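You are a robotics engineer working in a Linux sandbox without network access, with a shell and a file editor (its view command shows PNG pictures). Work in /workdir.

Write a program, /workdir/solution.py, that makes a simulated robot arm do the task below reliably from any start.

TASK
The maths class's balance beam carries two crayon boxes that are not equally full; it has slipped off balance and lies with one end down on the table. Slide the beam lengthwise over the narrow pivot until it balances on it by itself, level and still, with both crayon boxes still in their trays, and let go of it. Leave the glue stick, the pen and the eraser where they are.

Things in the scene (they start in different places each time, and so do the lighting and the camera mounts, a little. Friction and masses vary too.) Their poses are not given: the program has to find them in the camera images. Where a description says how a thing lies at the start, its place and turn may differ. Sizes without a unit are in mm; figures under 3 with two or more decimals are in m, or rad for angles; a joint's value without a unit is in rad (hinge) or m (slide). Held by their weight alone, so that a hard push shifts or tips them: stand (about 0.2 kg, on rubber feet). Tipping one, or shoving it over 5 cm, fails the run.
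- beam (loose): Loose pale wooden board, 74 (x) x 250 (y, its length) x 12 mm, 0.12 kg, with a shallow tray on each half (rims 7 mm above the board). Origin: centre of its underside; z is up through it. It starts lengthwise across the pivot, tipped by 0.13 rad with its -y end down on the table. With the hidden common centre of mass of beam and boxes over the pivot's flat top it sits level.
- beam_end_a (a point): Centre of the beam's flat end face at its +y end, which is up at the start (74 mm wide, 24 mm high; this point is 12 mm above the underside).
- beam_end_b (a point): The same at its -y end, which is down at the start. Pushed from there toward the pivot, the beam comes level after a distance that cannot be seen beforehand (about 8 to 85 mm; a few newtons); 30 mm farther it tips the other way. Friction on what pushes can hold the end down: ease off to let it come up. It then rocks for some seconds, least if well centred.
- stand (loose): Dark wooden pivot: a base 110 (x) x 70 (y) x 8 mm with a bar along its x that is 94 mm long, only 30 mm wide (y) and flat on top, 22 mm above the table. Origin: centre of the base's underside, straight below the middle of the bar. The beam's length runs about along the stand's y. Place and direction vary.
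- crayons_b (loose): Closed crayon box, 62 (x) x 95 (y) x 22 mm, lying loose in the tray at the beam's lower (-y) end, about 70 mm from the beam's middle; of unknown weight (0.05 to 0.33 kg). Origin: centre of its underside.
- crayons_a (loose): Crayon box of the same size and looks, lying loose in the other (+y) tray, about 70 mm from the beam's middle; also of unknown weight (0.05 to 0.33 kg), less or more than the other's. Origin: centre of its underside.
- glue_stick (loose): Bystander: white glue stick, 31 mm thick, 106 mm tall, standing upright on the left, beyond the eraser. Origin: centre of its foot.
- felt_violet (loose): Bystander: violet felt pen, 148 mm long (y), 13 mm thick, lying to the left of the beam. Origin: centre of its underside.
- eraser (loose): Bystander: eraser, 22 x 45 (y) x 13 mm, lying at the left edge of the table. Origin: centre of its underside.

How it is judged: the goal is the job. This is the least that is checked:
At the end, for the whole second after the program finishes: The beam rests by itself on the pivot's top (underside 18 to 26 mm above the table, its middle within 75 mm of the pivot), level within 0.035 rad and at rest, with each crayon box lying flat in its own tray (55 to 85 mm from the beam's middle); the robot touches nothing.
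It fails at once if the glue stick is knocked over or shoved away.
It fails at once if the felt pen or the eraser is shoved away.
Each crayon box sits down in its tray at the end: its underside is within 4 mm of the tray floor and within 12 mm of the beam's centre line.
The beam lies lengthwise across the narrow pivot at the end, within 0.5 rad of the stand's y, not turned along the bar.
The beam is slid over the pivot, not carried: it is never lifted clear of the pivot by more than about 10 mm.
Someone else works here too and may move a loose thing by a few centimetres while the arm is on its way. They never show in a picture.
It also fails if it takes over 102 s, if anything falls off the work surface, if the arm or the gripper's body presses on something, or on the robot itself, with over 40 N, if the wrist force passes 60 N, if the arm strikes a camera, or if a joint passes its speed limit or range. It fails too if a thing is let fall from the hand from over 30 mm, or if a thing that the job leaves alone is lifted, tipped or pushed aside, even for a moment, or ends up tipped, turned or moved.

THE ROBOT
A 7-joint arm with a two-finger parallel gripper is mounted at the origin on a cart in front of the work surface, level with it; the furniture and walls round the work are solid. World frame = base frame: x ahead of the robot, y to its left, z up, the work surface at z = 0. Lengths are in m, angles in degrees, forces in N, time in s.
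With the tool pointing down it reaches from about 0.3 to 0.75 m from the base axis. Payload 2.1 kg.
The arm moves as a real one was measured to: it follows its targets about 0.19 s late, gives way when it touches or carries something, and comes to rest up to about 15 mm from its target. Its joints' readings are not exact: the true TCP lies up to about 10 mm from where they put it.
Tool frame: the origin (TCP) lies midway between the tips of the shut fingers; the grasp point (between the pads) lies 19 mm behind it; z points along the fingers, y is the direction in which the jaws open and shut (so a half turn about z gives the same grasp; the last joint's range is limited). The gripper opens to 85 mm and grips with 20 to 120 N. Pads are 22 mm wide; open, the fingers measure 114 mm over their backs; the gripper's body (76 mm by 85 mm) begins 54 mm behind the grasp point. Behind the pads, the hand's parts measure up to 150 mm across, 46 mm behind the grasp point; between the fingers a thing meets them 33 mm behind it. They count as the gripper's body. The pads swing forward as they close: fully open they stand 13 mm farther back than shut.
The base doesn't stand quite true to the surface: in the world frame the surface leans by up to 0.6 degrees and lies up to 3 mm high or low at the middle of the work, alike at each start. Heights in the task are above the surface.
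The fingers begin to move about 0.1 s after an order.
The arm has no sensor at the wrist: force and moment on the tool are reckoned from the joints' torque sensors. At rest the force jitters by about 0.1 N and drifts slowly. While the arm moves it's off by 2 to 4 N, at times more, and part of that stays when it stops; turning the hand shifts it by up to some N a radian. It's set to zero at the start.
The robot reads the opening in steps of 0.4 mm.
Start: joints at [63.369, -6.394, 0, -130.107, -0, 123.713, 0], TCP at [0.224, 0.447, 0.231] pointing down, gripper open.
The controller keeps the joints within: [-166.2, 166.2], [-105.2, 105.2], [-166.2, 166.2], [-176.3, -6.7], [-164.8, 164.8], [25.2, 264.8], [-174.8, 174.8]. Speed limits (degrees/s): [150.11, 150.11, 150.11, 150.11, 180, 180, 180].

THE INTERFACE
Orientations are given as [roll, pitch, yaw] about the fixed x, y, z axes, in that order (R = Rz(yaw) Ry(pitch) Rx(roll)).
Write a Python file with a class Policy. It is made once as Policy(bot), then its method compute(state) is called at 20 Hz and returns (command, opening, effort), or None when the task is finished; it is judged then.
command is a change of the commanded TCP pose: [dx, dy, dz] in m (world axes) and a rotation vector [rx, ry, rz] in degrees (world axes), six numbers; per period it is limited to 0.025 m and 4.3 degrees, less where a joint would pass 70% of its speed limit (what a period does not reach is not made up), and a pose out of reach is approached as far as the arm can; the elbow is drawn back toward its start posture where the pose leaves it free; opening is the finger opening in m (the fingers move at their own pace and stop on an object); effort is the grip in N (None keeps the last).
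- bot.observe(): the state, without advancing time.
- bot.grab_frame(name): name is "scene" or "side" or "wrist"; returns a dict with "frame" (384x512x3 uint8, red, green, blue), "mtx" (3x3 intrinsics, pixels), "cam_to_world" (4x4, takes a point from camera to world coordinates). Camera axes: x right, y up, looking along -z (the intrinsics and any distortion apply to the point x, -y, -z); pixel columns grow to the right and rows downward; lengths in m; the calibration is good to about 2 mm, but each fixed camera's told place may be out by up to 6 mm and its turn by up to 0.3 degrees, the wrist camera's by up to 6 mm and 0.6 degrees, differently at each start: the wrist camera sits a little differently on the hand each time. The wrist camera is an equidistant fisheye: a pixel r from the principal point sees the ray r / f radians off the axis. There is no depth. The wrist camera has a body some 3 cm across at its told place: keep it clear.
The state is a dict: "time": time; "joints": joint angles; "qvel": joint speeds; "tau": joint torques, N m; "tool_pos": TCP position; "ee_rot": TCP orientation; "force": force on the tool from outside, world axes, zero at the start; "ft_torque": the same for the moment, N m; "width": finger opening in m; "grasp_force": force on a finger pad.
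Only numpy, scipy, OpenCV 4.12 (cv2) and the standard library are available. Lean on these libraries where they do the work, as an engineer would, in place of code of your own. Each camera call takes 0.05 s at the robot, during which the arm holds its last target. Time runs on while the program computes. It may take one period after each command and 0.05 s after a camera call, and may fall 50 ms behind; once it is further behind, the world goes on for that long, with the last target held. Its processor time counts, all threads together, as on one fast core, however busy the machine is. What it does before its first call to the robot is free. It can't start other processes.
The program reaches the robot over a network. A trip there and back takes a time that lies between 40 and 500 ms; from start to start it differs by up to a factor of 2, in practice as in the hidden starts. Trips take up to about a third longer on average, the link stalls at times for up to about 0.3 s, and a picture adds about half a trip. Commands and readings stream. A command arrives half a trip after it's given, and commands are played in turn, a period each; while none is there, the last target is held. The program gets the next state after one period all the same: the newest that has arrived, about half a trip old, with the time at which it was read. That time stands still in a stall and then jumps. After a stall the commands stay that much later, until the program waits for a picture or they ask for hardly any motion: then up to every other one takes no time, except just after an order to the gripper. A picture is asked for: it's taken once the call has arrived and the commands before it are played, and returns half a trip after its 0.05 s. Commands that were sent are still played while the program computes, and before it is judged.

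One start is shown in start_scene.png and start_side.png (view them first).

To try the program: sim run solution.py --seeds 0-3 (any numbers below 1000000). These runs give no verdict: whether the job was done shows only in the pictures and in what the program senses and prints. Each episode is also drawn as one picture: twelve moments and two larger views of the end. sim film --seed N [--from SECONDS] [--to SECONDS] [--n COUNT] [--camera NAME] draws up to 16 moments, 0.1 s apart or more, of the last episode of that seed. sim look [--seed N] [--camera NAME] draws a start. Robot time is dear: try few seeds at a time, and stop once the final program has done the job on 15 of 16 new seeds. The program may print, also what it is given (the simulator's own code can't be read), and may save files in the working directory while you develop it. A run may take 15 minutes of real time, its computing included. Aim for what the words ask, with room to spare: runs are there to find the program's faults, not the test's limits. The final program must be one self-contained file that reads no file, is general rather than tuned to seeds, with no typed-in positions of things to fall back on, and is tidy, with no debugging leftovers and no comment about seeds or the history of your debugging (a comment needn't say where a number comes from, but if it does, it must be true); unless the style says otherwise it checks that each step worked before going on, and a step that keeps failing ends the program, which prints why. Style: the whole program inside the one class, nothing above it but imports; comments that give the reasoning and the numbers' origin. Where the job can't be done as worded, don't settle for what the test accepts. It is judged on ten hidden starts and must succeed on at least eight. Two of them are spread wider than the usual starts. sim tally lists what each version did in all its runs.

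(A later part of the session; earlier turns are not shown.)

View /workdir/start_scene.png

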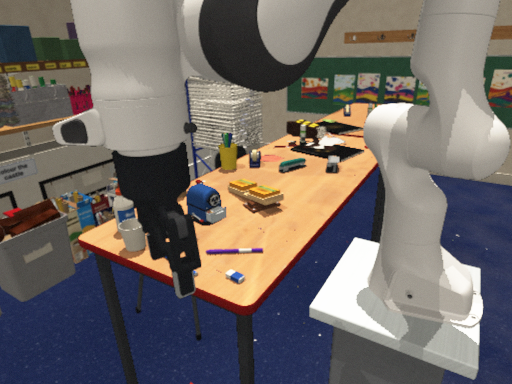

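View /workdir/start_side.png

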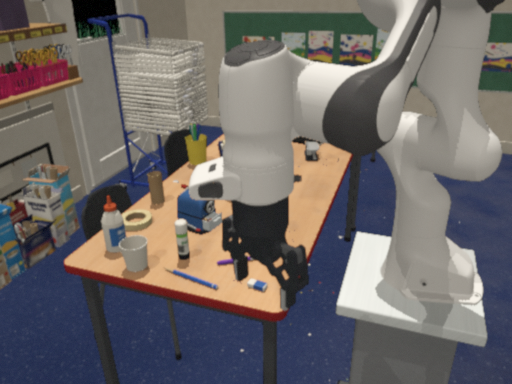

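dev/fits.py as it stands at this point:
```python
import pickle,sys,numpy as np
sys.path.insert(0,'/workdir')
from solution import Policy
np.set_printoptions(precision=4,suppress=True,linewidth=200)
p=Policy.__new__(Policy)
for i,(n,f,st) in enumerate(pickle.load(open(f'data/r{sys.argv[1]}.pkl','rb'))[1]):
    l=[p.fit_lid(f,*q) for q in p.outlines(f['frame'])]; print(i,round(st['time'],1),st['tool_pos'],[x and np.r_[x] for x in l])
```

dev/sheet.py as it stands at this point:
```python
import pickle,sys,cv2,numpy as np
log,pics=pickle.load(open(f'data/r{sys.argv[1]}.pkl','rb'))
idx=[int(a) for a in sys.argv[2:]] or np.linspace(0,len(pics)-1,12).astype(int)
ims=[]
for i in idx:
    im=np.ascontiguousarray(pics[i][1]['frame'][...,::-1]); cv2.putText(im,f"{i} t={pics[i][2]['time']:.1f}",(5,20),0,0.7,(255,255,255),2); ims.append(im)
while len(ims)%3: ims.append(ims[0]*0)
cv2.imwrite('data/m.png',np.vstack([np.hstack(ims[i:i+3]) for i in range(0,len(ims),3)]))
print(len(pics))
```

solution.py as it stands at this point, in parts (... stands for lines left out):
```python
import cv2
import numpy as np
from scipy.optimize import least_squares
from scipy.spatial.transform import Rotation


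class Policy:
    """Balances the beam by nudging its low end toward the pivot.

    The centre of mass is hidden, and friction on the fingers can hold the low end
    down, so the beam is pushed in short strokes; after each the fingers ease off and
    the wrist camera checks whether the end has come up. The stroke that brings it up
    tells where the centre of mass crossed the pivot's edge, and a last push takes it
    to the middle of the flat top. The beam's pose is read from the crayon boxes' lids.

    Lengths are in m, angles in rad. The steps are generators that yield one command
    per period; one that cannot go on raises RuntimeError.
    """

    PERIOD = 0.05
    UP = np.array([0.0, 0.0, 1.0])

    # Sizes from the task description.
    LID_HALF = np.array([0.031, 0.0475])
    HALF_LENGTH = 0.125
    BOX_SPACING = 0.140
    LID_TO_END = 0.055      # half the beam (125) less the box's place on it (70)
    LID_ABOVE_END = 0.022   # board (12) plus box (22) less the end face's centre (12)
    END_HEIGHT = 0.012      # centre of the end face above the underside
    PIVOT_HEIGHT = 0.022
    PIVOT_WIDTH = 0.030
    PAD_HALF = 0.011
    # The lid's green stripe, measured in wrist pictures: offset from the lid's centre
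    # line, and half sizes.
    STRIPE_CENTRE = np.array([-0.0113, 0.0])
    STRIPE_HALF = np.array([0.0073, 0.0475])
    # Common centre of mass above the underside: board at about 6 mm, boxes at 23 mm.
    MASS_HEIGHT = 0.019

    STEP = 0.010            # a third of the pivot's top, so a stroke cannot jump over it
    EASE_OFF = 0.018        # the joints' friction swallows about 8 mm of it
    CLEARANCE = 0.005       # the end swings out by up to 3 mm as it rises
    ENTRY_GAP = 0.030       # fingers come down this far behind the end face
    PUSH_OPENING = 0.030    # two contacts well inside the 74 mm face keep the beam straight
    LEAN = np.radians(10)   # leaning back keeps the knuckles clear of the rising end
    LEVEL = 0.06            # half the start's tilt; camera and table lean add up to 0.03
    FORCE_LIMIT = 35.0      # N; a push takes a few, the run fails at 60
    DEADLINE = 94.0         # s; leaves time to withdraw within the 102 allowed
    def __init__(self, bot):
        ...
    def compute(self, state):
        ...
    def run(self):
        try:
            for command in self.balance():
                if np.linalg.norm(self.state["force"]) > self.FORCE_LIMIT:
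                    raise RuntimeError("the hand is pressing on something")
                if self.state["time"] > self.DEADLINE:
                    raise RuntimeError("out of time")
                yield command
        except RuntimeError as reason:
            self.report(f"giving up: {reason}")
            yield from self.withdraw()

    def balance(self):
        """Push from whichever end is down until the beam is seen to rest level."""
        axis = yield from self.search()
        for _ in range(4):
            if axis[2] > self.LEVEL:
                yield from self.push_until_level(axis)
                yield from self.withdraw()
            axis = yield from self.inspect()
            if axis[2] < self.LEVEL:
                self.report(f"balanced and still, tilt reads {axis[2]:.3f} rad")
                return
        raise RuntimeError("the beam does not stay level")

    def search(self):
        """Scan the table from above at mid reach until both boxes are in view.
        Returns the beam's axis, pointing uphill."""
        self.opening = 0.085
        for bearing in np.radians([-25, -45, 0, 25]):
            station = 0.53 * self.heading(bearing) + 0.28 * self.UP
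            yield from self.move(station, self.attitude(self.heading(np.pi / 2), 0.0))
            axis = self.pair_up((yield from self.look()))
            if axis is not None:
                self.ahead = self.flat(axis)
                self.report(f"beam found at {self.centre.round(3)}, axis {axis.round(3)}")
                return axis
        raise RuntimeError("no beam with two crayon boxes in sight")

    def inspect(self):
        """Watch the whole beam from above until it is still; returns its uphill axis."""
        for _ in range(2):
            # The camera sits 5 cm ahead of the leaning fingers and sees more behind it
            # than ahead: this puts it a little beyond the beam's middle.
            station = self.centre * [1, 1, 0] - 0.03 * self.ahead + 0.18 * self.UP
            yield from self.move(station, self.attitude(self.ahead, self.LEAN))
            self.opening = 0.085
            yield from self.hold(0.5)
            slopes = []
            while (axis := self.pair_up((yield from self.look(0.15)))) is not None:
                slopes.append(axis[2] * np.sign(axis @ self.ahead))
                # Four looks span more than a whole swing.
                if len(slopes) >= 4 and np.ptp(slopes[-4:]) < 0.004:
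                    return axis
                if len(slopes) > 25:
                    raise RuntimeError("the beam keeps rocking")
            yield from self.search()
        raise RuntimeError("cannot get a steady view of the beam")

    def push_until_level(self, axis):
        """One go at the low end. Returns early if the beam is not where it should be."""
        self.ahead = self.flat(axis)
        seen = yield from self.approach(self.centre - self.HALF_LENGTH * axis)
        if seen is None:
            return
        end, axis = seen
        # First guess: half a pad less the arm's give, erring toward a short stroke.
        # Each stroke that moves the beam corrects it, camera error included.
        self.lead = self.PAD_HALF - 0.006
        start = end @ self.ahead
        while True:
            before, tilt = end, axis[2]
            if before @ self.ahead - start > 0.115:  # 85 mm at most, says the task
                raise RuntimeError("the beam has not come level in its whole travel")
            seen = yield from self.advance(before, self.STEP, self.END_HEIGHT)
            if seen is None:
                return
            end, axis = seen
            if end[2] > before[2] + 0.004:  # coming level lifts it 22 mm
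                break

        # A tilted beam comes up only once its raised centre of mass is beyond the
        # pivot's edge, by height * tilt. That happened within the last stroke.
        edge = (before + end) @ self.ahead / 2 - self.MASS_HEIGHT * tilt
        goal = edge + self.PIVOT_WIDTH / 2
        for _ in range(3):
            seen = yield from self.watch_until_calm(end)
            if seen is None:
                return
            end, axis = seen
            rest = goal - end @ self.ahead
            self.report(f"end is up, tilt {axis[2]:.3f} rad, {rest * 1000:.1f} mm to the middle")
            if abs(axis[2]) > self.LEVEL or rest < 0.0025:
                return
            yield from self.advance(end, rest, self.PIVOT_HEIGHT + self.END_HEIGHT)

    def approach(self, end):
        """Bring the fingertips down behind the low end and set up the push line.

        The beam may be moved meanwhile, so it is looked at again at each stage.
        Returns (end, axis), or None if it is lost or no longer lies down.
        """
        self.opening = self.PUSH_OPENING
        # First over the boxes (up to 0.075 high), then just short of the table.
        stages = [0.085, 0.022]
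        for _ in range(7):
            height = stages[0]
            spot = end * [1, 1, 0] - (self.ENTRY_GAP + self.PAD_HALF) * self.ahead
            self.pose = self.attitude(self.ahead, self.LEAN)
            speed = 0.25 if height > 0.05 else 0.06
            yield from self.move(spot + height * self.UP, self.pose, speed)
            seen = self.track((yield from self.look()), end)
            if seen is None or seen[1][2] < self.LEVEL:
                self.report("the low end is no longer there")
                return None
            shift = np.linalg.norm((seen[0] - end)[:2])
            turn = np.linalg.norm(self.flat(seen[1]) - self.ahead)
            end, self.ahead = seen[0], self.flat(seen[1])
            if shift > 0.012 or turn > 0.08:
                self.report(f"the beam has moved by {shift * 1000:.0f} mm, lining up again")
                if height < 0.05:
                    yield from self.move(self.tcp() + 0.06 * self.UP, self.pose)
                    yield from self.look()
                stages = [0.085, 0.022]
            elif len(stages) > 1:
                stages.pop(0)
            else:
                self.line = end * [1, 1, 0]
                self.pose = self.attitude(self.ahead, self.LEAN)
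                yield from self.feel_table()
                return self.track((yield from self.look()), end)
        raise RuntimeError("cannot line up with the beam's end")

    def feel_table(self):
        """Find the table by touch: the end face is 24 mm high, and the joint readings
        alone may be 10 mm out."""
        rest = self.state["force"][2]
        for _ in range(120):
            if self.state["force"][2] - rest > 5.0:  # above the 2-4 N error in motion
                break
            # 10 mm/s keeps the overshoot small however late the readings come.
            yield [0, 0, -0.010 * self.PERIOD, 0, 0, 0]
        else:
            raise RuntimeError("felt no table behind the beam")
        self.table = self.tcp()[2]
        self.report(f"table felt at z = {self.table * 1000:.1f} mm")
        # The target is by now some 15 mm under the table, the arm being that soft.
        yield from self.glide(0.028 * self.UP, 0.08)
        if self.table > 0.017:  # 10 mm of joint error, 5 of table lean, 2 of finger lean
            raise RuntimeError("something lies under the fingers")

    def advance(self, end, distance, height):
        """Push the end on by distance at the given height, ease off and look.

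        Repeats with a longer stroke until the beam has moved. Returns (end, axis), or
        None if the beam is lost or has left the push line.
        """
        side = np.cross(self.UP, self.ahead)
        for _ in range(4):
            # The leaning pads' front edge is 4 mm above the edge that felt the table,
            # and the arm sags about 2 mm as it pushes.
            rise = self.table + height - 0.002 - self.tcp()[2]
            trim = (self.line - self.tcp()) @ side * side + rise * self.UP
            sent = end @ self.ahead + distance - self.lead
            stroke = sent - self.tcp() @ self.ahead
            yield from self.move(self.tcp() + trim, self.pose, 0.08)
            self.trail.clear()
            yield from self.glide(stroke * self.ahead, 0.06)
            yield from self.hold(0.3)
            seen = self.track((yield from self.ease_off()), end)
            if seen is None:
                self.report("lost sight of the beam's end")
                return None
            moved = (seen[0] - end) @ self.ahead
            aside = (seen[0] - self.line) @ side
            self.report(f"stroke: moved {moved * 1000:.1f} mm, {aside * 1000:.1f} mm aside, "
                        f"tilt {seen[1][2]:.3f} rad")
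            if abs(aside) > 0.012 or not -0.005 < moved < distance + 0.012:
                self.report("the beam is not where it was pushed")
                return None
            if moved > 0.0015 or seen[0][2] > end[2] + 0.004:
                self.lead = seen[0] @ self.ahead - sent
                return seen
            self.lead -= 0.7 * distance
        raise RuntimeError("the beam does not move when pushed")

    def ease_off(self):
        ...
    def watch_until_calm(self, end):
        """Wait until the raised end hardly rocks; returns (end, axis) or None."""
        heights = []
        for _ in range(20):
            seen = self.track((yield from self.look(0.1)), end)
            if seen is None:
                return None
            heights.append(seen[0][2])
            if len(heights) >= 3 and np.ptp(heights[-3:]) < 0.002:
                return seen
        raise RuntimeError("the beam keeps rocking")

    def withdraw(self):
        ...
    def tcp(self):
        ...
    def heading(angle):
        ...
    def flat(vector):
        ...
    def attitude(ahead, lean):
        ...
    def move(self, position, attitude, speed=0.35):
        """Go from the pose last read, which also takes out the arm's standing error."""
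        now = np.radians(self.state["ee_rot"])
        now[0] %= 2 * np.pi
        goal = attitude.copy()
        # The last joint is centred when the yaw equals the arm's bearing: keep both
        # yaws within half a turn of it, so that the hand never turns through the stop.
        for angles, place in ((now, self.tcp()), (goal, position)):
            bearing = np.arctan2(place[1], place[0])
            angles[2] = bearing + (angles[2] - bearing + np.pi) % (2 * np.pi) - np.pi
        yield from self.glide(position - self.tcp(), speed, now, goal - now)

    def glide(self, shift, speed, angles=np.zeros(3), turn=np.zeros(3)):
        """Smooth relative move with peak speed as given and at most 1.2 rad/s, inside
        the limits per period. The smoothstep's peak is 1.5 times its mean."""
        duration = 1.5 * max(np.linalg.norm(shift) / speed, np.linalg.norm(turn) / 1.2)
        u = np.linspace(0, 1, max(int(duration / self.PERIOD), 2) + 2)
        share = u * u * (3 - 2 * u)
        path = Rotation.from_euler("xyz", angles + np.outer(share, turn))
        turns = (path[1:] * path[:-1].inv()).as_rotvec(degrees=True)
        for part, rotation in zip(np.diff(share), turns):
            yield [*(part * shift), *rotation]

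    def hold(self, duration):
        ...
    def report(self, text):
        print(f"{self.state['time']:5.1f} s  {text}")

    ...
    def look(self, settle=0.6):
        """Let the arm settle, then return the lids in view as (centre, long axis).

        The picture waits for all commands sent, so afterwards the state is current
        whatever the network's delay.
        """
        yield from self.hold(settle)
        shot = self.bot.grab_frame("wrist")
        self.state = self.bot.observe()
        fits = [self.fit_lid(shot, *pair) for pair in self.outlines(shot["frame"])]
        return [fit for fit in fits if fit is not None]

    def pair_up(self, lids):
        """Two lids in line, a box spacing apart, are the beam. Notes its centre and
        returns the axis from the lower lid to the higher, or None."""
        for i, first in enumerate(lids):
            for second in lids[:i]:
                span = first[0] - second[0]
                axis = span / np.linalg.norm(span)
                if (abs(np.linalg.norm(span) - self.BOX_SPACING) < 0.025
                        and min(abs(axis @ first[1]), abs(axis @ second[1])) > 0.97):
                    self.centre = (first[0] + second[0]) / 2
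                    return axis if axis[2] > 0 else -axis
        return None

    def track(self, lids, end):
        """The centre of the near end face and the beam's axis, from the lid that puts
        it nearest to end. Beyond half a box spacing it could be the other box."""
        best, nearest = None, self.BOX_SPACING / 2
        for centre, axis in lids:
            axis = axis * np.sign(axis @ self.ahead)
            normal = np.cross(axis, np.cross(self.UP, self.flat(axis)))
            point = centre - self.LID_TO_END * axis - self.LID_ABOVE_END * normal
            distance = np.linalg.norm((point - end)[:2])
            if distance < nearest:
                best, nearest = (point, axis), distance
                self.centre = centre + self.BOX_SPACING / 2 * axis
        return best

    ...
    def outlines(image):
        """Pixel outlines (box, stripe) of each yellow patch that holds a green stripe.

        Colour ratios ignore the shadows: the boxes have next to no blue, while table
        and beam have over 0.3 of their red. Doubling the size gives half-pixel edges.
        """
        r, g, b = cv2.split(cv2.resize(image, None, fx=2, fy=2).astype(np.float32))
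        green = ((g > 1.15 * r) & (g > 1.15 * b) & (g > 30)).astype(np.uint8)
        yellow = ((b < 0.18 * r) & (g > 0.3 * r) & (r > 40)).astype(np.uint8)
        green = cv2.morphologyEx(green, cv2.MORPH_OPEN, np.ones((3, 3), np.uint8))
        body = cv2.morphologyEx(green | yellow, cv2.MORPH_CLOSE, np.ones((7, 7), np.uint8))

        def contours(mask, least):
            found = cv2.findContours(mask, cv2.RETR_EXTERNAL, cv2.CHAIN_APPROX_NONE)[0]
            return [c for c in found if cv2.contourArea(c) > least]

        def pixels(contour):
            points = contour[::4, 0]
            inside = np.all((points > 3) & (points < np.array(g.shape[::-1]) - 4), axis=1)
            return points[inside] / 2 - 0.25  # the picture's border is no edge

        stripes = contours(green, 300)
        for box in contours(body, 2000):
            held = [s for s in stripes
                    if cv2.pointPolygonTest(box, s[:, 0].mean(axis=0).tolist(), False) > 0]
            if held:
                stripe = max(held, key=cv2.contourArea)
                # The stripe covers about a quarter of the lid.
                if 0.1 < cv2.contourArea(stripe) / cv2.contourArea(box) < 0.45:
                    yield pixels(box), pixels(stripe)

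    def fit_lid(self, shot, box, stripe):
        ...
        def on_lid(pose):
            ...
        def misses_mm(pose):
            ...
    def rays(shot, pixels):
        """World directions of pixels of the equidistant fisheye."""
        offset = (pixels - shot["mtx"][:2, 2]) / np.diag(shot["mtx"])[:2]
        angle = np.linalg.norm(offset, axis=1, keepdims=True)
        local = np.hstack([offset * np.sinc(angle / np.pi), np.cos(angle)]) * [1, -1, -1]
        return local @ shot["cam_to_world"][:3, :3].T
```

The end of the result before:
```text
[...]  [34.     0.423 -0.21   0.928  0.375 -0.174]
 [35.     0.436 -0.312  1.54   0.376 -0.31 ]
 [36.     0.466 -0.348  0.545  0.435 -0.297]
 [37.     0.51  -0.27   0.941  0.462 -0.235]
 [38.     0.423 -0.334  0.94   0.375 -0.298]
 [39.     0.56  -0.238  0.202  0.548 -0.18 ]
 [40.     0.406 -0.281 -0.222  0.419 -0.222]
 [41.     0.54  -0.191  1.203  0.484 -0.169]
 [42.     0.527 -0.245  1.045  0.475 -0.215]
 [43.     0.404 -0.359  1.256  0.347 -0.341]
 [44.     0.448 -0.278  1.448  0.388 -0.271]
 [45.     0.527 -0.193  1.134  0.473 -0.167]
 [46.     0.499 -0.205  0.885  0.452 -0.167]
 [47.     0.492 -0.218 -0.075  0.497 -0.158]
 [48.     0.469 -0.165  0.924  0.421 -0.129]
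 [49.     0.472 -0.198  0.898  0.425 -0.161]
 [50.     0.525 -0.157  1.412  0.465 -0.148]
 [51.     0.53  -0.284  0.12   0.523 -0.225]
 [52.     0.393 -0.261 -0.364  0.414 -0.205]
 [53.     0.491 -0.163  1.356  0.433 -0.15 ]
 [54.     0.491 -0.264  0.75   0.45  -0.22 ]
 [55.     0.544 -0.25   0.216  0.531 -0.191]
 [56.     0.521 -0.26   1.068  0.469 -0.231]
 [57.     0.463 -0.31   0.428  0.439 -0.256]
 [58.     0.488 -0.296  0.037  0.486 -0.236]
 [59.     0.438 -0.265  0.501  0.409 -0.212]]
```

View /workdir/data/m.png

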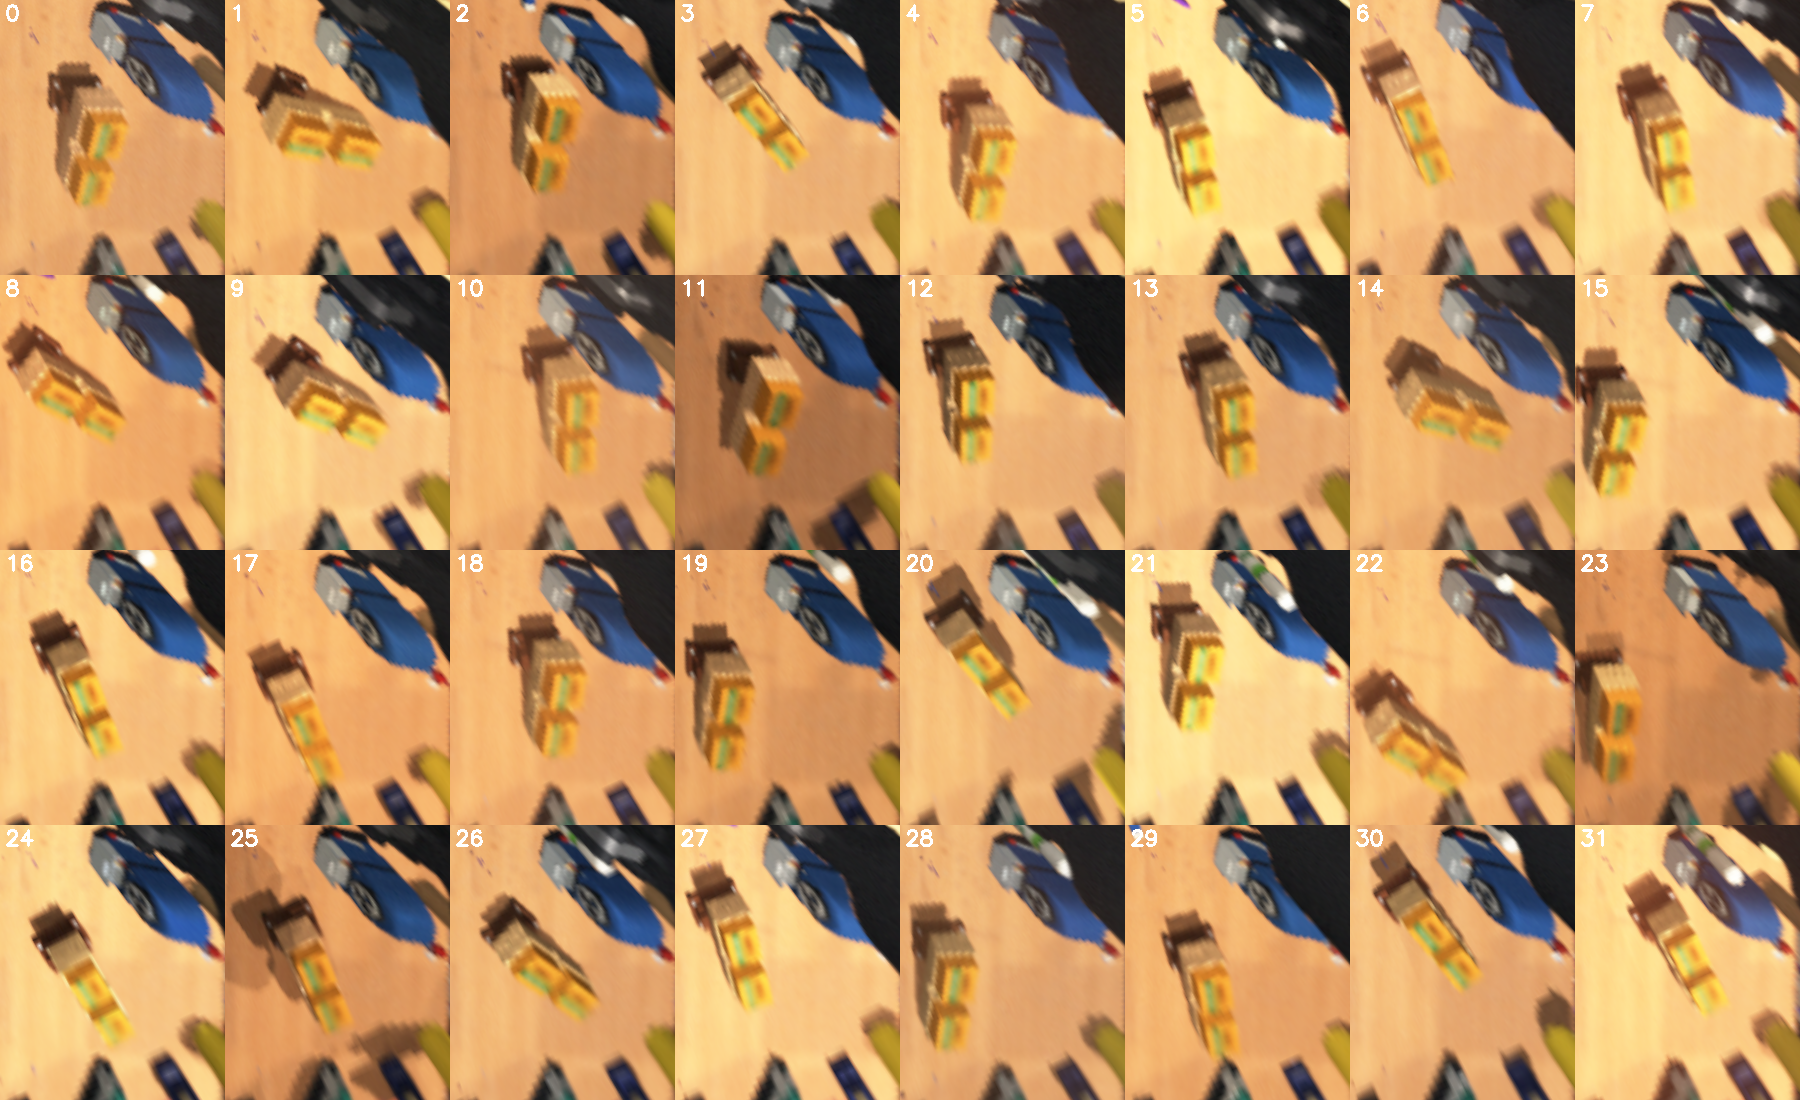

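```bash
cd /workdir; cat > solution.py <<'E'
import cv2
import numpy as np
from scipy.optimize import least_squares
from scipy.spatial.transform import Rotation


class Policy:
    """Balances the beam by nudging its low end toward the pivot.

    The centre of mass is hidden, and friction on the fingers can hold the low end
    down, so the beam is pushed in short strokes; after each the fingers ease off and
    the wrist camera checks whether the end has come up. The stroke that brings it up
    tells where the centre of mass crossed the pivot's edge, and a last push takes it
    to the middle of the flat top. If something on the table stands in the high end's
    way, the beam is first swung a little on the pivot so that it slides past.
    The beam's pose is read from the lids of the crayon boxes.

    Lengths are in m, angles in rad. The steps are generators that yield one command
    per period; one that cannot go on raises RuntimeError.
    """

    PERIOD = 0.05
    UP = np.array([0.0, 0.0, 1.0])

    # Sizes from the task description.
    HALF_LENGTH = 0.125
    HALF_WIDTH = 0.037
    LID_HALF = np.array([0.031, 0.0475])
    BOX_HEIGHT = 0.022
    BOX_SPACING = 0.140
    LID_TO_END = 0.055      # half the beam (125) less the box's place on it (70)
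    LID_ABOVE_END = 0.022   # board (12) plus box (22) less the end face's centre (12)
    END_HEIGHT = 0.012      # centre of the end face above the underside
    PIVOT_HEIGHT = 0.022
    PIVOT_WIDTH = 0.030
    START_TILT = 0.13
    PAD_HALF = 0.011
    MASS_HEIGHT = 0.019     # above the underside: board at about 6 mm, boxes at 23 mm
    MASS_OFFSET = 0.039     # off the beam's middle at most: 70 * (0.33 - 0.05) / 0.50
    # The lid's green stripe, measured in wrist pictures: offset from the lid's centre,
    # and half sizes.
    STRIPE_CENTRE = np.array([-0.0113, 0.0])
    STRIPE_HALF = np.array([0.0073, 0.0475])

    STEP = 0.010            # a third of the pivot's top, so a stroke cannot jump over it
    EASE_OFF = 0.018        # the joints' friction swallows about 8 mm of it
    CLEARANCE = 0.005       # the end swings out by up to 3 mm as it rises
    ENTRY_GAP = 0.030       # the fingers come down this far from the beam
    PUSH_OPENING = 0.030    # two contacts well inside the 74 mm face keep the beam straight
    LEAN = np.radians(10)   # leaning back keeps the knuckles clear of the rising end
    MAX_SWING = 0.36        # leaves room under the 0.5 allowed against the stand
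    LEVEL = 0.06            # half the start's tilt; camera and table lean add up to 0.03
    FORCE_LIMIT = 35.0      # N; a push takes a few, the run fails at 60
    DEADLINE = 96.0         # s; leaves time to withdraw within the 102 allowed

    def __init__(self, bot):
        self.bot = bot
        self.state = bot.observe()
        self.opening = 0.085
        self.shot = None    # the last wrist picture
        self.trail = []     # TCP positions read since the current stroke began
        self.centre = None  # the beam as last seen: the point midway between the lids
        self.ahead = None   # the level direction from its low end to its high end
        self.line = None    # a point of the line along which the fingers push
        self.table = None   # TCP height at which the fingers touch the table
        self.lead = None    # how far the end lands ahead of where the TCP is sent
        self.swung = 0.0    # how far the beam has been turned on the stand
        # From the beam's middle ahead to the pivot's; at the start the tilt gives it.
        self.to_pivot = (self.PIVOT_HEIGHT / np.sin(self.START_TILT)
                         + self.PIVOT_WIDTH / 2 - self.HALF_LENGTH)
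        self.script = self.run()

    def compute(self, state):
        self.state = state
        self.trail.append(self.tcp())
        command = next(self.script, None)
        return None if command is None else (command, self.opening, None)

    # ------------------------------------------------------------------ the job

    def run(self):
        try:
            for command in self.balance():
                if np.linalg.norm(self.state["force"]) > self.FORCE_LIMIT:
                    raise RuntimeError("the hand is pressing on something")
                if self.state["time"] > self.DEADLINE:
                    raise RuntimeError("out of time")
                yield command
        except RuntimeError as reason:
            self.report(f"giving up: {reason}")
            if self.tcp()[2] < 0.12:
                yield from self.withdraw(-self.ahead)

    def balance(self):
        """Push from whichever end is down until the beam is seen to rest level."""
        self.ahead = self.flat((yield from self.search()))
        for attempts_left in range(4, -1, -1):
            axis = yield from self.inspect()
            if axis[2] < self.LEVEL:
                self.report(f"balanced and still, tilt reads {axis[2]:.3f} rad")
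                return
            if attempts_left == 0:
                raise RuntimeError("the beam does not stay level")
            if axis @ self.ahead < 0:  # it has tipped the other way
                self.to_pivot = -self.to_pivot
            self.ahead = self.flat(axis)
            end = self.centre - self.HALF_LENGTH * axis - self.LID_ABOVE_END * self.UP
            angle = self.plan_swing()
            if angle:
                end = yield from self.swing(end, angle)
            if end is not None:
                yield from self.push_until_level(end)
                yield from self.withdraw(-self.ahead)

    def search(self):
        """Scan the table from above at mid reach until both boxes are in view.
        Returns the beam's axis, pointing uphill."""
        self.opening = 0.085
        for bearing in np.radians([-25, -45, 0, 25]):
            station = 0.53 * self.heading(bearing) + 0.28 * self.UP
            yield from self.move(station, self.heading(np.pi / 2), lean=0.0)
            axis = self.pair_up((yield from self.look()))
            if axis is not None:
                self.report(f"beam found at {self.centre.round(3)}, axis {axis.round(3)}")
                return axis
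        raise RuntimeError("no beam with two crayon boxes in sight")

    def inspect(self):
        """Watch the whole beam from above until it is still; returns its uphill axis."""
        for _ in range(2):
            # From here the camera sees both boxes and the table beyond the high end.
            station = self.centre * [1, 1, 0] + 0.20 * self.UP
            self.opening = 0.085
            yield from self.move(station, self.ahead, lean=np.radians(15))
            yield from self.hold(0.5)
            slopes = []
            while (axis := self.pair_up((yield from self.look(0.15)))) is not None:
                slopes.append(axis[2] * np.sign(axis @ self.ahead))
                # Two looks settle that it lies down; level takes four, over a whole swing.
                needed = 2 if axis[2] > self.LEVEL else 4
                if len(slopes) >= needed and np.ptp(slopes[-needed:]) < 0.006:
                    return axis
                if len(slopes) > 25:
                    raise RuntimeError("the beam keeps rocking")
            yield from self.search()
        raise RuntimeError("cannot get a steady view of the beam")

    def plan_swing(self):
        """The turn about the pivot that best frees the high end's way; 0 if none is needed."""
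        pivot = self.centre + self.to_pivot * self.ahead
        things = self.obstacles(pivot) - pivot[:2]
        needed = self.HALF_LENGTH + self.MASS_OFFSET + self.STEP

        def room(angle):
            ahead = self.turned(self.ahead, angle)
            along, aside = things @ ahead[:2], things @ self.left_of(ahead)[:2]
            # 8 mm spare on each side; the first 50 mm hold only the stand itself.
            in_way = (np.abs(aside) < self.HALF_WIDTH + 0.008) & (along > 0.05)
            return along[in_way].min(initial=needed)

        # Each 0.1 rad must win 4 mm: the far end of the travel is seldom needed.
        angles = [0.0, *(np.linspace(-self.MAX_SWING, self.MAX_SWING, 37) - self.swung)]
        best = max(angles, key=lambda angle: room(angle) - 0.04 * abs(angle))
        if room(0.0) < needed:
            self.report(f"room beyond the pivot is {room(0.0) * 1000:.0f} mm, "
                        f"{room(best) * 1000:.0f} mm after a swing of {best:.2f} rad")
        return best if abs(best) > 0.03 else 0.0

    def swing(self, end, angle):
        """Turn the beam on the pivot by pushing the low end's side with the shut fingers.
        Returns the end's new place, or None if the beam is lost or no longer lies down."""
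        sign = np.sign(angle)
        along = 0.025                       # contact this far from the end
        touching = self.HALF_WIDTH + 0.015  # the shut fingers are about 30 mm thick
        self.opening = 0.0
        seen = yield from self.approach(end, along, sign * (touching + self.ENTRY_GAP))
        if seen is not None:
            start = self.ahead
            # It turns about the pivot's near edge, where it rests.
            lever = self.HALF_LENGTH + self.to_pivot - self.PIVOT_WIDTH / 2 - along
            hinge = (seen[0] + (along + lever) * start) * [1, 1, 0]
            goal = self.turned(start, angle)
            spot = hinge - lever * goal + sign * touching * self.left_of(goal)
            yield from self.move(spot + (self.table + self.END_HEIGHT) * self.UP, goal, 0.06)
            for _ in range(4):
                seen = self.track((yield from self.look()), seen[0])
                if seen is None:
                    break
                self.ahead = self.flat(seen[1])
                rest = np.arcsin(self.left_of(self.ahead) @ goal)
                self.report(f"swung by {angle - rest:.2f} of {angle:.2f} rad")
                if rest * sign < 0.025:
                    break
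                yield from self.glide(-lever * rest * self.left_of(goal), 0.06)
            else:
                raise RuntimeError("the beam does not turn")
            self.swung += np.arcsin(self.left_of(start) @ self.ahead)
        yield from self.withdraw(sign * self.left_of(self.ahead))
        return None if seen is None or seen[1][2] < self.LEVEL else seen[0]

    def push_until_level(self, end):
        """One go at the low end. Returns early if the beam is not where it should be."""
        self.opening = self.PUSH_OPENING
        seen = yield from self.approach(end, -self.PAD_HALF - self.ENTRY_GAP, 0.0)
        if seen is None:
            return
        end, axis = seen
        self.line = end
        # First guess: half a pad less the arm's give, erring toward a short stroke.
        # Each stroke that moves the beam corrects it, camera error included.
        self.lead = self.PAD_HALF - 0.006
        while True:
            before, tilt = end, axis[2]
            if self.to_pivot < -self.MASS_OFFSET - self.PIVOT_WIDTH / 2:
                raise RuntimeError("the beam has not come level in its whole travel")
            seen = yield from self.advance(before, self.STEP, self.END_HEIGHT)
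            if seen is None:
                return
            end, axis = seen
            if self.has_risen(before, end):
                break

        # A tilted beam comes up only once its raised centre of mass is beyond the
        # pivot's edge, by height * tilt. That happened within the last stroke.
        edge = (before + end) @ self.ahead / 2 - self.MASS_HEIGHT * tilt
        goal = edge + self.PIVOT_WIDTH / 2
        for _ in range(2):
            seen = yield from self.watch_until_calm(end)
            if seen is None:
                return
            end, axis = seen
            rest = goal - end @ self.ahead
            self.report(f"end is up, tilt {axis[2]:.3f} rad, {rest * 1000:.1f} mm to the middle")
            if abs(axis[2]) > self.LEVEL or rest < 0.003:
                return
            if (yield from self.advance(end, rest, self.PIVOT_HEIGHT + self.END_HEIGHT)) is None:
                return

    def approach(self, end, along, aside):
        """Bring the fingertips down by the low end, at the given offsets from it.

        The beam may be moved meanwhile, so it is looked at again at each stage.
        Returns (end, axis), or None if it is lost or no longer lies down.
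        """
        hovering = True
        for _ in range(7):
            # First above the boxes (up to 0.075 high), then just short of the table.
            height, speed = (0.085, 0.25) if hovering else (0.022, 0.07)
            spot = end * [1, 1, 0] + along * self.ahead + aside * self.left_of(self.ahead)
            yield from self.move(spot + height * self.UP, self.ahead, speed)
            seen = self.track((yield from self.look()), end)
            if seen is None or seen[1][2] < self.LEVEL:
                self.report("the low end is no longer there")
                return None
            shift = np.linalg.norm((seen[0] - end)[:2])
            turn = np.linalg.norm(self.flat(seen[1]) - self.ahead)
            end, self.ahead = seen[0], self.flat(seen[1])
            if shift > 0.012 or turn > 0.08:
                self.report(f"the beam has moved by {shift * 1000:.0f} mm, lining up again")
                if not hovering:
                    yield from self.withdraw(self.flat(self.tcp() - end))
                hovering = True
            elif hovering:
                hovering = False
            elif self.table is None:
                yield from self.feel_table()
                return self.track((yield from self.look()), end)
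            else:
                return seen
        raise RuntimeError("cannot line up with the beam's end")

    def feel_table(self):
        """Find the table by touch: the end face is 24 mm high, and the joint readings
        alone may be 10 mm out."""
        rest = self.state["force"][2]
        for _ in range(120):
            if self.state["force"][2] - rest > 5.0:  # above the 2-4 N error in motion
                break
            # 12 mm/s keeps the overshoot small however late the readings come.
            yield [0, 0, -0.012 * self.PERIOD, 0, 0, 0]
        else:
            raise RuntimeError("felt no table beside the beam")
        self.table = self.tcp()[2]
        self.report(f"table felt at z = {self.table * 1000:.1f} mm")
        # The target is by now some 15 mm under the table, the arm being that soft.
        yield from self.glide(0.028 * self.UP, 0.08)
        if self.table > 0.017:  # 10 mm of joint error, 5 of table lean, 2 of finger lean
            raise RuntimeError("something lies under the fingers")

    def advance(self, end, distance, height):
        """Push the end on by distance at the given height, ease off and look.

        Repeats with a longer stroke until the beam has moved. Returns (end, axis), or
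        None if the beam is lost, stuck or has left the push line.
        """
        side = self.left_of(self.ahead)
        for _ in range(3):
            # The leaning pads' front edge is 4 mm above the edge that felt the table,
            # and the arm sags about 2 mm as it pushes.
            rise = self.table + height - 0.002 - self.tcp()[2]
            trim = (self.line - self.tcp()) @ side * side + rise * self.UP
            sent = end @ self.ahead + distance - self.lead
            stroke = sent - self.tcp() @ self.ahead
            yield from self.move(self.tcp() + trim, self.ahead, 0.08)
            self.trail.clear()
            yield from self.glide(stroke * self.ahead, 0.06)
            yield from self.hold(0.3)
            seen = self.track((yield from self.ease_off()), end)
            if seen is None:
                self.report("no clear look at the free end")
                return None
            moved = (seen[0] - end) @ self.ahead
            aside = (seen[0] - self.line) @ side
            self.report(f"stroke: moved {moved * 1000:.1f} mm, {aside * 1000:.1f} mm aside, "
                        f"tilt {seen[1][2]:.3f} rad")
            if abs(aside) > 0.012 or not -0.005 < moved < distance + 0.012:
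                self.report("the beam is not where it was pushed")
                return None
            if moved > 0.0015 or self.has_risen(end, seen[0]):
                self.lead = seen[0] @ self.ahead - sent
                self.to_pivot -= moved
                return seen
            self.lead -= 0.7 * distance
        self.report("the beam does not move when pushed")
        return None

    def ease_off(self):
        """Draw the fingers back until they are clear of the end. Returns the lids then
        seen; none if the fingers stay pressed against it."""
        for back in (self.EASE_OFF, 0.008):
            yield from self.glide(-back * self.ahead, 0.10)
            # The end needs about half a second to come up once it is let go.
            lids = yield from self.look(0.8)
            if np.max((np.array(self.trail) - self.tcp()) @ self.ahead) > self.CLEARANCE:
                return lids
        return []

    @staticmethod
    def has_risen(before, after):
        """Coming level lifts the end by 22 mm; rocking never takes it this low again."""
        return after[2] > before[2] + 0.004

    def watch_until_calm(self, end):
        """Wait until the raised end hardly rocks; returns (end, axis) or None."""
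        heights = []
        for _ in range(25):
            seen = self.track((yield from self.look(0.1)), end)
            if seen is None:
                return None
            heights.append(seen[0][2])
            if len(heights) >= 3 and np.ptp(heights[-3:]) < 0.002:
                return seen
        raise RuntimeError("the beam keeps rocking")

    def withdraw(self, away):
        """Move away from the beam before rising, so as not to brush it."""
        yield from self.glide(0.022 * away + 0.004 * self.UP, 0.10)
        yield from self.glide(0.08 * self.UP, 0.25)
        yield from self.look(0.4)

    # ------------------------------------------------------------------ motion

    def tcp(self):
        return np.array(self.state["tool_pos"])

    @staticmethod
    def heading(angle):
        return np.array([np.cos(angle), np.sin(angle), 0.0])

    @staticmethod
    def flat(vector):
        return np.array([vector[0], vector[1], 0.0]) / np.hypot(vector[0], vector[1])

    @staticmethod
    def left_of(direction):
        return np.array([-direction[1], direction[0], 0.0])

    def turned(self, direction, angle):
        return np.cos(angle) * direction + np.sin(angle) * self.left_of(direction)

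    def move(self, position, ahead, speed=0.35, lean=LEAN):
        """Go from the pose last read, which also takes out the arm's standing error.

        The camera is on the tool's -x side, so tool x is made to point against ahead:
        the camera then hangs over the near box.
        """
        now = np.radians(self.state["ee_rot"])
        now[0] %= 2 * np.pi
        goal = np.array([np.pi, lean, np.arctan2(-ahead[1], -ahead[0])])
        # The last joint is centred when the yaw equals the arm's bearing: keep both
        # yaws within half a turn of it, so that the hand never turns through the stop.
        for angles, place in ((now, self.tcp()), (goal, position)):
            bearing = np.arctan2(place[1], place[0])
            angles[2] = bearing + (angles[2] - bearing + np.pi) % (2 * np.pi) - np.pi
        yield from self.glide(position - self.tcp(), speed, now, goal - now)

    def glide(self, shift, speed, angles=(0, 0, 0), turn=(0, 0, 0)):
        """Smooth relative move with peak speed as given and at most 1.2 rad/s, inside
        the limits per period. The smoothstep's peak is 1.5 times its mean."""
        duration = 1.5 * max(np.linalg.norm(shift) / speed, np.linalg.norm(turn) / 1.2)
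        u = np.linspace(0, 1, max(int(duration / self.PERIOD), 2) + 2)
        share = u * u * (3 - 2 * u)
        path = Rotation.from_euler("xyz", angles + np.outer(share, turn))
        turns = (path[1:] * path[:-1].inv()).as_rotvec(degrees=True)
        for part, rotation in zip(np.diff(share), turns):
            yield [*(part * shift), *rotation]

    def hold(self, duration):
        for _ in range(round(duration / self.PERIOD)):
            yield [0.0] * 6

    def report(self, text):
        print(f"{self.state['time']:5.1f} s  {text}")

    # ------------------------------------------------------------------ vision

    def look(self, settle=0.6):
        """Let the arm settle, then return the lids in view as (centre, long axis).

        The picture waits for all commands sent, so afterwards the state is current
        whatever the network's delay.
        """
        yield from self.hold(settle)
        self.shot = self.bot.grab_frame("wrist")
        self.state = self.bot.observe()
        fits = [self.fit_lid(*pair) for pair in self.outlines()]
        return [fit for fit in fits if fit is not None]

    def pair_up(self, lids):
        """Two lids in line, a box spacing apart, are the beam. Notes its centre and
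        returns the axis from the lower lid to the higher, or None."""
        for i, first in enumerate(lids):
            for second in lids[:i]:
                span = first[0] - second[0]
                axis = span / np.linalg.norm(span)
                if (abs(np.linalg.norm(span) - self.BOX_SPACING) < 0.025
                        and min(abs(axis @ first[1]), abs(axis @ second[1])) > 0.97):
                    self.centre = (first[0] + second[0]) / 2
                    return axis if axis[2] > 0 else -axis
        return None

    def track(self, lids, end):
        """The centre of the near end face and the beam's axis, from the lid that puts
        it nearest to end, or None. Much farther off it could be the other box."""
        best, nearest = None, 0.6 * self.BOX_SPACING
        for centre, axis in lids:
            axis = axis * np.sign(axis @ self.ahead)
            normal = np.cross(axis, self.left_of(self.flat(axis)))
            point = centre - self.LID_TO_END * axis - self.LID_ABOVE_END * normal
            distance = np.linalg.norm((point - end)[:2])
            if distance < nearest:
                best, nearest = (point, axis), distance
                self.centre = centre + self.BOX_SPACING / 2 * axis
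        return best

    def outlines(self):
        """Pixel outlines (box, stripe) of each yellow patch that holds a green stripe.

        Colour ratios ignore the shadows: the boxes have next to no blue, while table
        and beam have over 0.3 of their red. Doubling the size gives half-pixel edges.
        """
        r, g, b = cv2.split(cv2.resize(self.shot["frame"], None, fx=2, fy=2).astype(np.float32))
        green = ((g > 1.15 * r) & (g > 1.15 * b) & (g > 30)).astype(np.uint8)
        yellow = ((b < 0.18 * r) & (g > 0.3 * r) & (r > 40)).astype(np.uint8)
        green = cv2.morphologyEx(green, cv2.MORPH_OPEN, self.disc(3))
        body = cv2.morphologyEx(green | yellow, cv2.MORPH_CLOSE, self.disc(7))

        def pixels(contour):
            points = contour[::4, 0]
            inside = np.all((points > 3) & (points < np.array(g.shape[::-1]) - 4), axis=1)
            return points[inside] / 2 - 0.25  # the picture's border is no edge

        stripes = self.contours(green, 300)
        for box in self.contours(body, 2000):
            held = [s for s in stripes
                    if cv2.pointPolygonTest(box, s[:, 0].mean(axis=0).tolist(), False) > 0]
            if held:
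                stripe = max(held, key=cv2.contourArea)
                # The stripe covers about a quarter of the lid.
                if 0.1 < cv2.contourArea(stripe) / cv2.contourArea(box) < 0.45:
                    yield pixels(box), pixels(stripe)

    def fit_lid(self, box, stripe):
        """Fit the lid's pose so that the outlines' rays meet its plane on the edges of
        lid and stripe. Returns (centre, long axis) or None."""
        if len(stripe) < 20:
            return None
        eye = self.shot["cam_to_world"][:3, 3]
        rays = self.rays(np.vstack([box, stripe]))
        count = len(box)

        # First guess: lay the outlines on a level plane at the lids' usual height.
        spots = eye + rays * (0.048 - eye[2]) / rays[:, 2:]
        middle, stripe_middle = spots[:count].mean(axis=0), spots[count:].mean(axis=0)
        across = np.linalg.svd((spots[count:] - stripe_middle)[:, :2], full_matrices=False)[2][1]
        across *= np.sign(across @ (middle - stripe_middle)[:2])

        def on_lid(pose):
            frame = Rotation.from_euler("ZXY", pose[3:]).as_matrix()
            origin, directions = (eye - pose[:3]) @ frame, rays @ frame
            return origin, origin[:2] - directions[:, :2] * origin[2] / directions[:, 2:]

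        def misses_mm(pose):
            origin, points = on_lid(pose)
            beyond = np.abs(points[:count]) - self.LID_HALF
            # Where the camera sees a side of the box, the outline may lie outside the
            # lid by up to that side's apparent width.
            flank = np.maximum(np.sign(points[:count]) * origin[:2] - self.LID_HALF, 0)
            beyond -= np.clip(beyond, 0, flank * self.BOX_HEIGHT / abs(origin[2]))
            off_stripe = np.abs(points[count:] - self.STRIPE_CENTRE) - self.STRIPE_HALF
            # The last term holds the roll, which is small and shows only weakly, near 0.
            return np.r_[1000 * beyond.max(axis=1), 1000 * off_stripe.max(axis=1), 10 * pose[5]]

        fit = least_squares(misses_mm, [*middle, np.arctan2(across[1], across[0]), 0.0, 0.0],
                            loss="soft_l1", f_scale=0.5, x_scale=[1, 1, 1, 10, 10, 10], max_nfev=60)
        # Trust it only if it matches, over half the lid is seen and the height can be.
        length = np.ptp(on_lid(fit.x)[1][count:, 1])
        if np.mean(np.abs(fit.fun) < 1) < 0.7 or length < 0.055 or not 0.015 < fit.x[2] < 0.1:
            return None
        return fit.x[:3], Rotation.from_euler("ZXY", fit.x[3:]).apply([0, 1, 0])

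    def obstacles(self, around):
        """Table points (x, y) near around that bulky things cover in the last picture."""
        cell, size = 0.002, 250
        steps = (np.arange(size) - size / 2) * cell
        x, y = np.meshgrid(around[0] + steps, around[1] + steps)
        pixels = self.project(np.dstack([x, y, np.full_like(x, 0.01)])).astype(np.float32)
        frame = self.shot["frame"]
        r, _, b = cv2.split(cv2.remap(frame, pixels, None, cv2.INTER_LINEAR).astype(np.float32))
        in_view = np.all((pixels > 1) & (pixels < np.array(frame.shape[1::-1]) - 2), axis=2)
        # Wood is warm in any light; blue, grey, white and black things are not.
        wood = ((b < 0.7 * r) & (r > 35)).astype(np.uint8)
        # The floor beyond the table's edge is no obstacle: keep within the table's outline.
        table = np.zeros_like(wood)
        cv2.fillConvexPoly(table, cv2.convexHull(max(self.contours(wood, 0), key=cv2.contourArea)), 1)
        things = cv2.morphologyEx(table & (1 - wood) & in_view, cv2.MORPH_CLOSE, self.disc(3))
        # What is under 30 mm across (pen, eraser) is low enough to pass under the beam.
        # Growing the rest again gives back the corners that the opening rounds off.
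        bulky = cv2.dilate(cv2.morphologyEx(things, cv2.MORPH_OPEN, self.disc(15)), self.disc(11))
        covered = (things & bulky) > 0
        return np.column_stack([x[covered], y[covered]])

    @staticmethod
    def disc(diameter):
        return cv2.getStructuringElement(cv2.MORPH_ELLIPSE, (diameter, diameter))

    @staticmethod
    def contours(mask, least_area):
        found = cv2.findContours(mask, cv2.RETR_EXTERNAL, cv2.CHAIN_APPROX_NONE)[0]
        return [contour for contour in found if cv2.contourArea(contour) > least_area]

    def rays(self, pixels):
        """World directions of pixels of the equidistant fisheye."""
        offset = (pixels - self.shot["mtx"][:2, 2]) / np.diag(self.shot["mtx"])[:2]
        angle = np.linalg.norm(offset, axis=1, keepdims=True)
        local = np.hstack([offset * np.sinc(angle / np.pi), np.cos(angle)]) * [1, -1, -1]
        return local @ self.shot["cam_to_world"][:3, :3].T

    def project(self, points):
        """Pixels of world points: the inverse of rays."""
        pose = self.shot["cam_to_world"]
        local = (points - pose[:3, 3]) @ pose[:3, :3] * [1, -1, -1]
        local /= np.linalg.norm(local, axis=-1, keepdims=True)
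        offset = local[..., :2] / np.sinc(np.arccos(local[..., 2:]) / np.pi)
        return offset * np.diag(self.shot["mtx"])[:2] + self.shot["mtx"][:2, 2]
E
cat > dev/fits.py <<'E'
import pickle,sys,numpy as np
sys.path.insert(0,'/workdir')
from solution import Policy
np.set_printoptions(precision=4,suppress=True,linewidth=200)
p=Policy.__new__(Policy)
for i,(n,f,st) in enumerate(pickle.load(open(f'data/r{sys.argv[1]}.pkl','rb'))[1]):
    p.shot=f; l=[p.fit_lid(*q) for q in p.outlines()]; print(i,round(st['time'],1),st['tool_pos'],[x and np.r_[x] for x in l])
E
cat > dev/obs.py <<'E'
import pickle,sys,numpy as np,cv2
sys.path.insert(0,'/workdir')
from solution import Policy
class B:
    def observe(s): return dict(time=0)
ims=[]
for a in sys.argv[1:]:
    s,i=a.split(':'); p=Policy(B()); p.shot=pickle.load(open(f'data/r{s}.pkl','rb'))[1][int(i)][1]
    ax=p.pair_up([x for x in [p.fit_lid(*q) for q in p.outlines()] if x]); p.ahead=p.flat(ax)
    ang=p.plan_swing(); print(a,ax,ang); piv=p.centre+p.to_pivot*p.ahead
    o=p.obstacles(piv); im=np.ascontiguousarray(p.shot['frame'][...,::-1])
    for u in p.project(np.c_[o,o[:,0]*0+.01]).astype(int): cv2.circle(im,tuple(u.tolist()),0,(255,0,255))
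    d=p.turned(p.ahead,ang);l=p.left_of(d);piv[2]=0.01
    cv2.polylines(im,[p.project(np.array([piv+a*d+b*l for a,b in((0,.037),(.174,.037),(.174,-.037),(0,-.037))])).astype(np.int32)],True,(0,255,0))
    ims.append(im)
while len(ims)%3: ims.append(ims[0]*0)
cv2.imwrite('data/m.png',np.vstack([np.hstack(ims[i:i+3]) for i in range(0,len(ims),3)]))
E
python3 dev/fits.py 10 | head -12;python3 dev/fits.py 5 | head -12; python3 dev/obs.py 2:0 10:0 10:3 5:0 5:3 8:0
```

View /workdir/data/m.png

```text
0 4.2 [ 0.4804 -0.2264  0.2784] [array([ 0.5807, -0.3492,  0.0332, -0.1539,  0.9829,  0.1013]), array([ 0.5568, -0.2074,  0.0532, -0.1579,  0.9818,  0.1054])]
1 7.3 [ 0.5979 -0.4366  0.0879] [array([ 0.5758, -0.3386,  0.0389, -0.1596,  0.9789,  0.128 ])]
2 9.2 [ 0.6    -0.4494  0.19  ] [None, array([ 0.5753, -0.3402,  0.0379, -0.1559,  0.9873,  0.0312]), None]
3 10.9 [ 0.5773 -0.325   0.1811] [array([ 0.5759, -0.3424,  0.0389, -0.1593,  0.9802,  0.1174]), array([ 0.5533, -0.2039,  0.0557, -0.1594,  0.9799,  0.1203])]
4 11.4 [ 0.5764 -0.3244  0.1814] [array([ 0.576 , -0.3428,  0.0383, -0.1588,  0.9786,  0.131 ]), array([ 0.5533, -0.2038,  0.0562, -0.1607,  0.9843,  0.0734])]
5 11.8 [ 0.5764 -0.3244  0.1814] [array([ 0.5759, -0.3428,  0.0385, -0.1584,  0.9786,  0.1314]), array([ 0.5533, -0.2038,  0.0565, -0.1621,  0.9844,  0.0691])]
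6 12.3 [ 0.5764 -0.3244  0.1814] [array([ 0.5759, -0.3428,  0.0382, -0.1592,  0.9792,  0.1261]), array([ 0.5533, -0.2041,  0.0551, -0.1592,  0.978 ,  0.1351])]
7 14.2 [ 0.5891 -0.4333  0.0876] [array([ 0.5761, -0.3388,  0.0391, -0.1598,  0.98  ,  0.1186])]
8 16.8 [ 0.5846 -0.4268  0.0253] [array([ 0.5764, -0.3374,  0.0404, -0.1602,  0.9808,  0.1115])]
9 21.2 [ 0.591  -0.4314  0.0175] [array([ 0.5766, -0.3372,  0.0403, -0.1597,  0.981 ,  0.1098])]
10 24.3 [ 0.5859 -0.3991  0.0223] [array([ 0.5739, -0.3331,  0.0407, -0.1539,  0.9809,  0.1191])]
11 26.8 [ 0.5846 -0.3922  0.0174] [array([ 0.5724, -0.3274,  0.0411, -0.1613,  0.9791,  0.1236])]
0 4.4 [ 0.4803 -0.2264  0.2784] [array([ 0.48  , -0.3744,  0.032 , -0.2476,  0.9639,  0.0977]), array([ 0.4454, -0.2348,  0.0509, -0.2499,  0.9649,  0.0808])]
1 7.3 [ 0.5042 -0.4618  0.0869] [array([ 0.4778, -0.3634,  0.0398, -0.2422,  0.9623,  0.1236])]
2 9.1 [ 0.5089 -0.4761  0.1917] [array([ 0.4772, -0.3654,  0.0377, -0.2398,  0.9648,  0.1079]), None]
3 10.7 [ 0.4666 -0.3211  0.179 ] [array([ 0.4772, -0.3677,  0.0401, -0.24  ,  0.9629,  0.1235]), array([ 0.4432, -0.2313,  0.0564, -0.2422,  0.9651,  0.0992])]
4 11.2 [ 0.4666 -0.3211  0.179 ] [array([ 0.4772, -0.3677,  0.0402, -0.2401,  0.9627,  0.1247]), array([ 0.4432, -0.2314,  0.0564, -0.2419,  0.964 ,  0.1108])]
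5 11.6 [ 0.4666 -0.3211  0.179 ] [array([ 0.4772, -0.3677,  0.0401, -0.2404,  0.9628,  0.123 ]), array([ 0.4432, -0.2314,  0.0565, -0.2419,  0.9641,  0.1094])]
6 12.1 [ 0.4666 -0.3211  0.179 ] [array([ 0.4772, -0.3677,  0.04  , -0.24  ,  0.963 ,  0.1229]), array([ 0.4432, -0.2314,  0.0566, -0.2422,  0.9649,  0.101 ])]
7 14.0 [ 0.4969 -0.4585  0.0862] [array([ 0.478 , -0.3635,  0.0401, -0.2427,  0.9623,  0.1232])]
8 16.6 [ 0.4971 -0.4497  0.0251] [array([ 0.478 , -0.3622,  0.041 , -0.2424,  0.9637,  0.1123])]
9 21.0 [ 0.5035 -0.4558  0.0175] [array([ 0.4782, -0.3619,  0.0411, -0.2408,  0.9643,  0.1099])]
10 24.2 [ 0.4912 -0.4227  0.0219] [array([ 0.4725, -0.3513,  0.0417, -0.257 ,  0.9578,  0.1285])]
11 26.7 [ 0.4905 -0.4156  0.017 ] [array([ 0.4718, -0.3465,  0.042 , -0.2545,  0.9578,  0.1339])]
  0.0 s  room beyond the pivot is 94 mm, 174 mm after a swing of 0.24 rad
2:0 [-0.01031787  0.98789147  0.15480306] 0.24
  0.0 s  room beyond the pivot is 104 mm, 174 mm after a swing of 0.36 rad
10:0 [-0.16435811  0.97664286  0.13840211] 0.36
  0.0 s  room beyond the pivot is 94 mm, 174 mm after a swing of 0.22 rad
10:3 [-0.15972128  0.98000596  0.11864835] 0.21999999999999997
5:0 [-0.23847584  0.96230397  0.13076829] 0.0
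5:3 [-0.24051964  0.96376529  0.11535495] 0.0
8:0 [-0.77551309  0.61620197  0.13738477] 0.0
```

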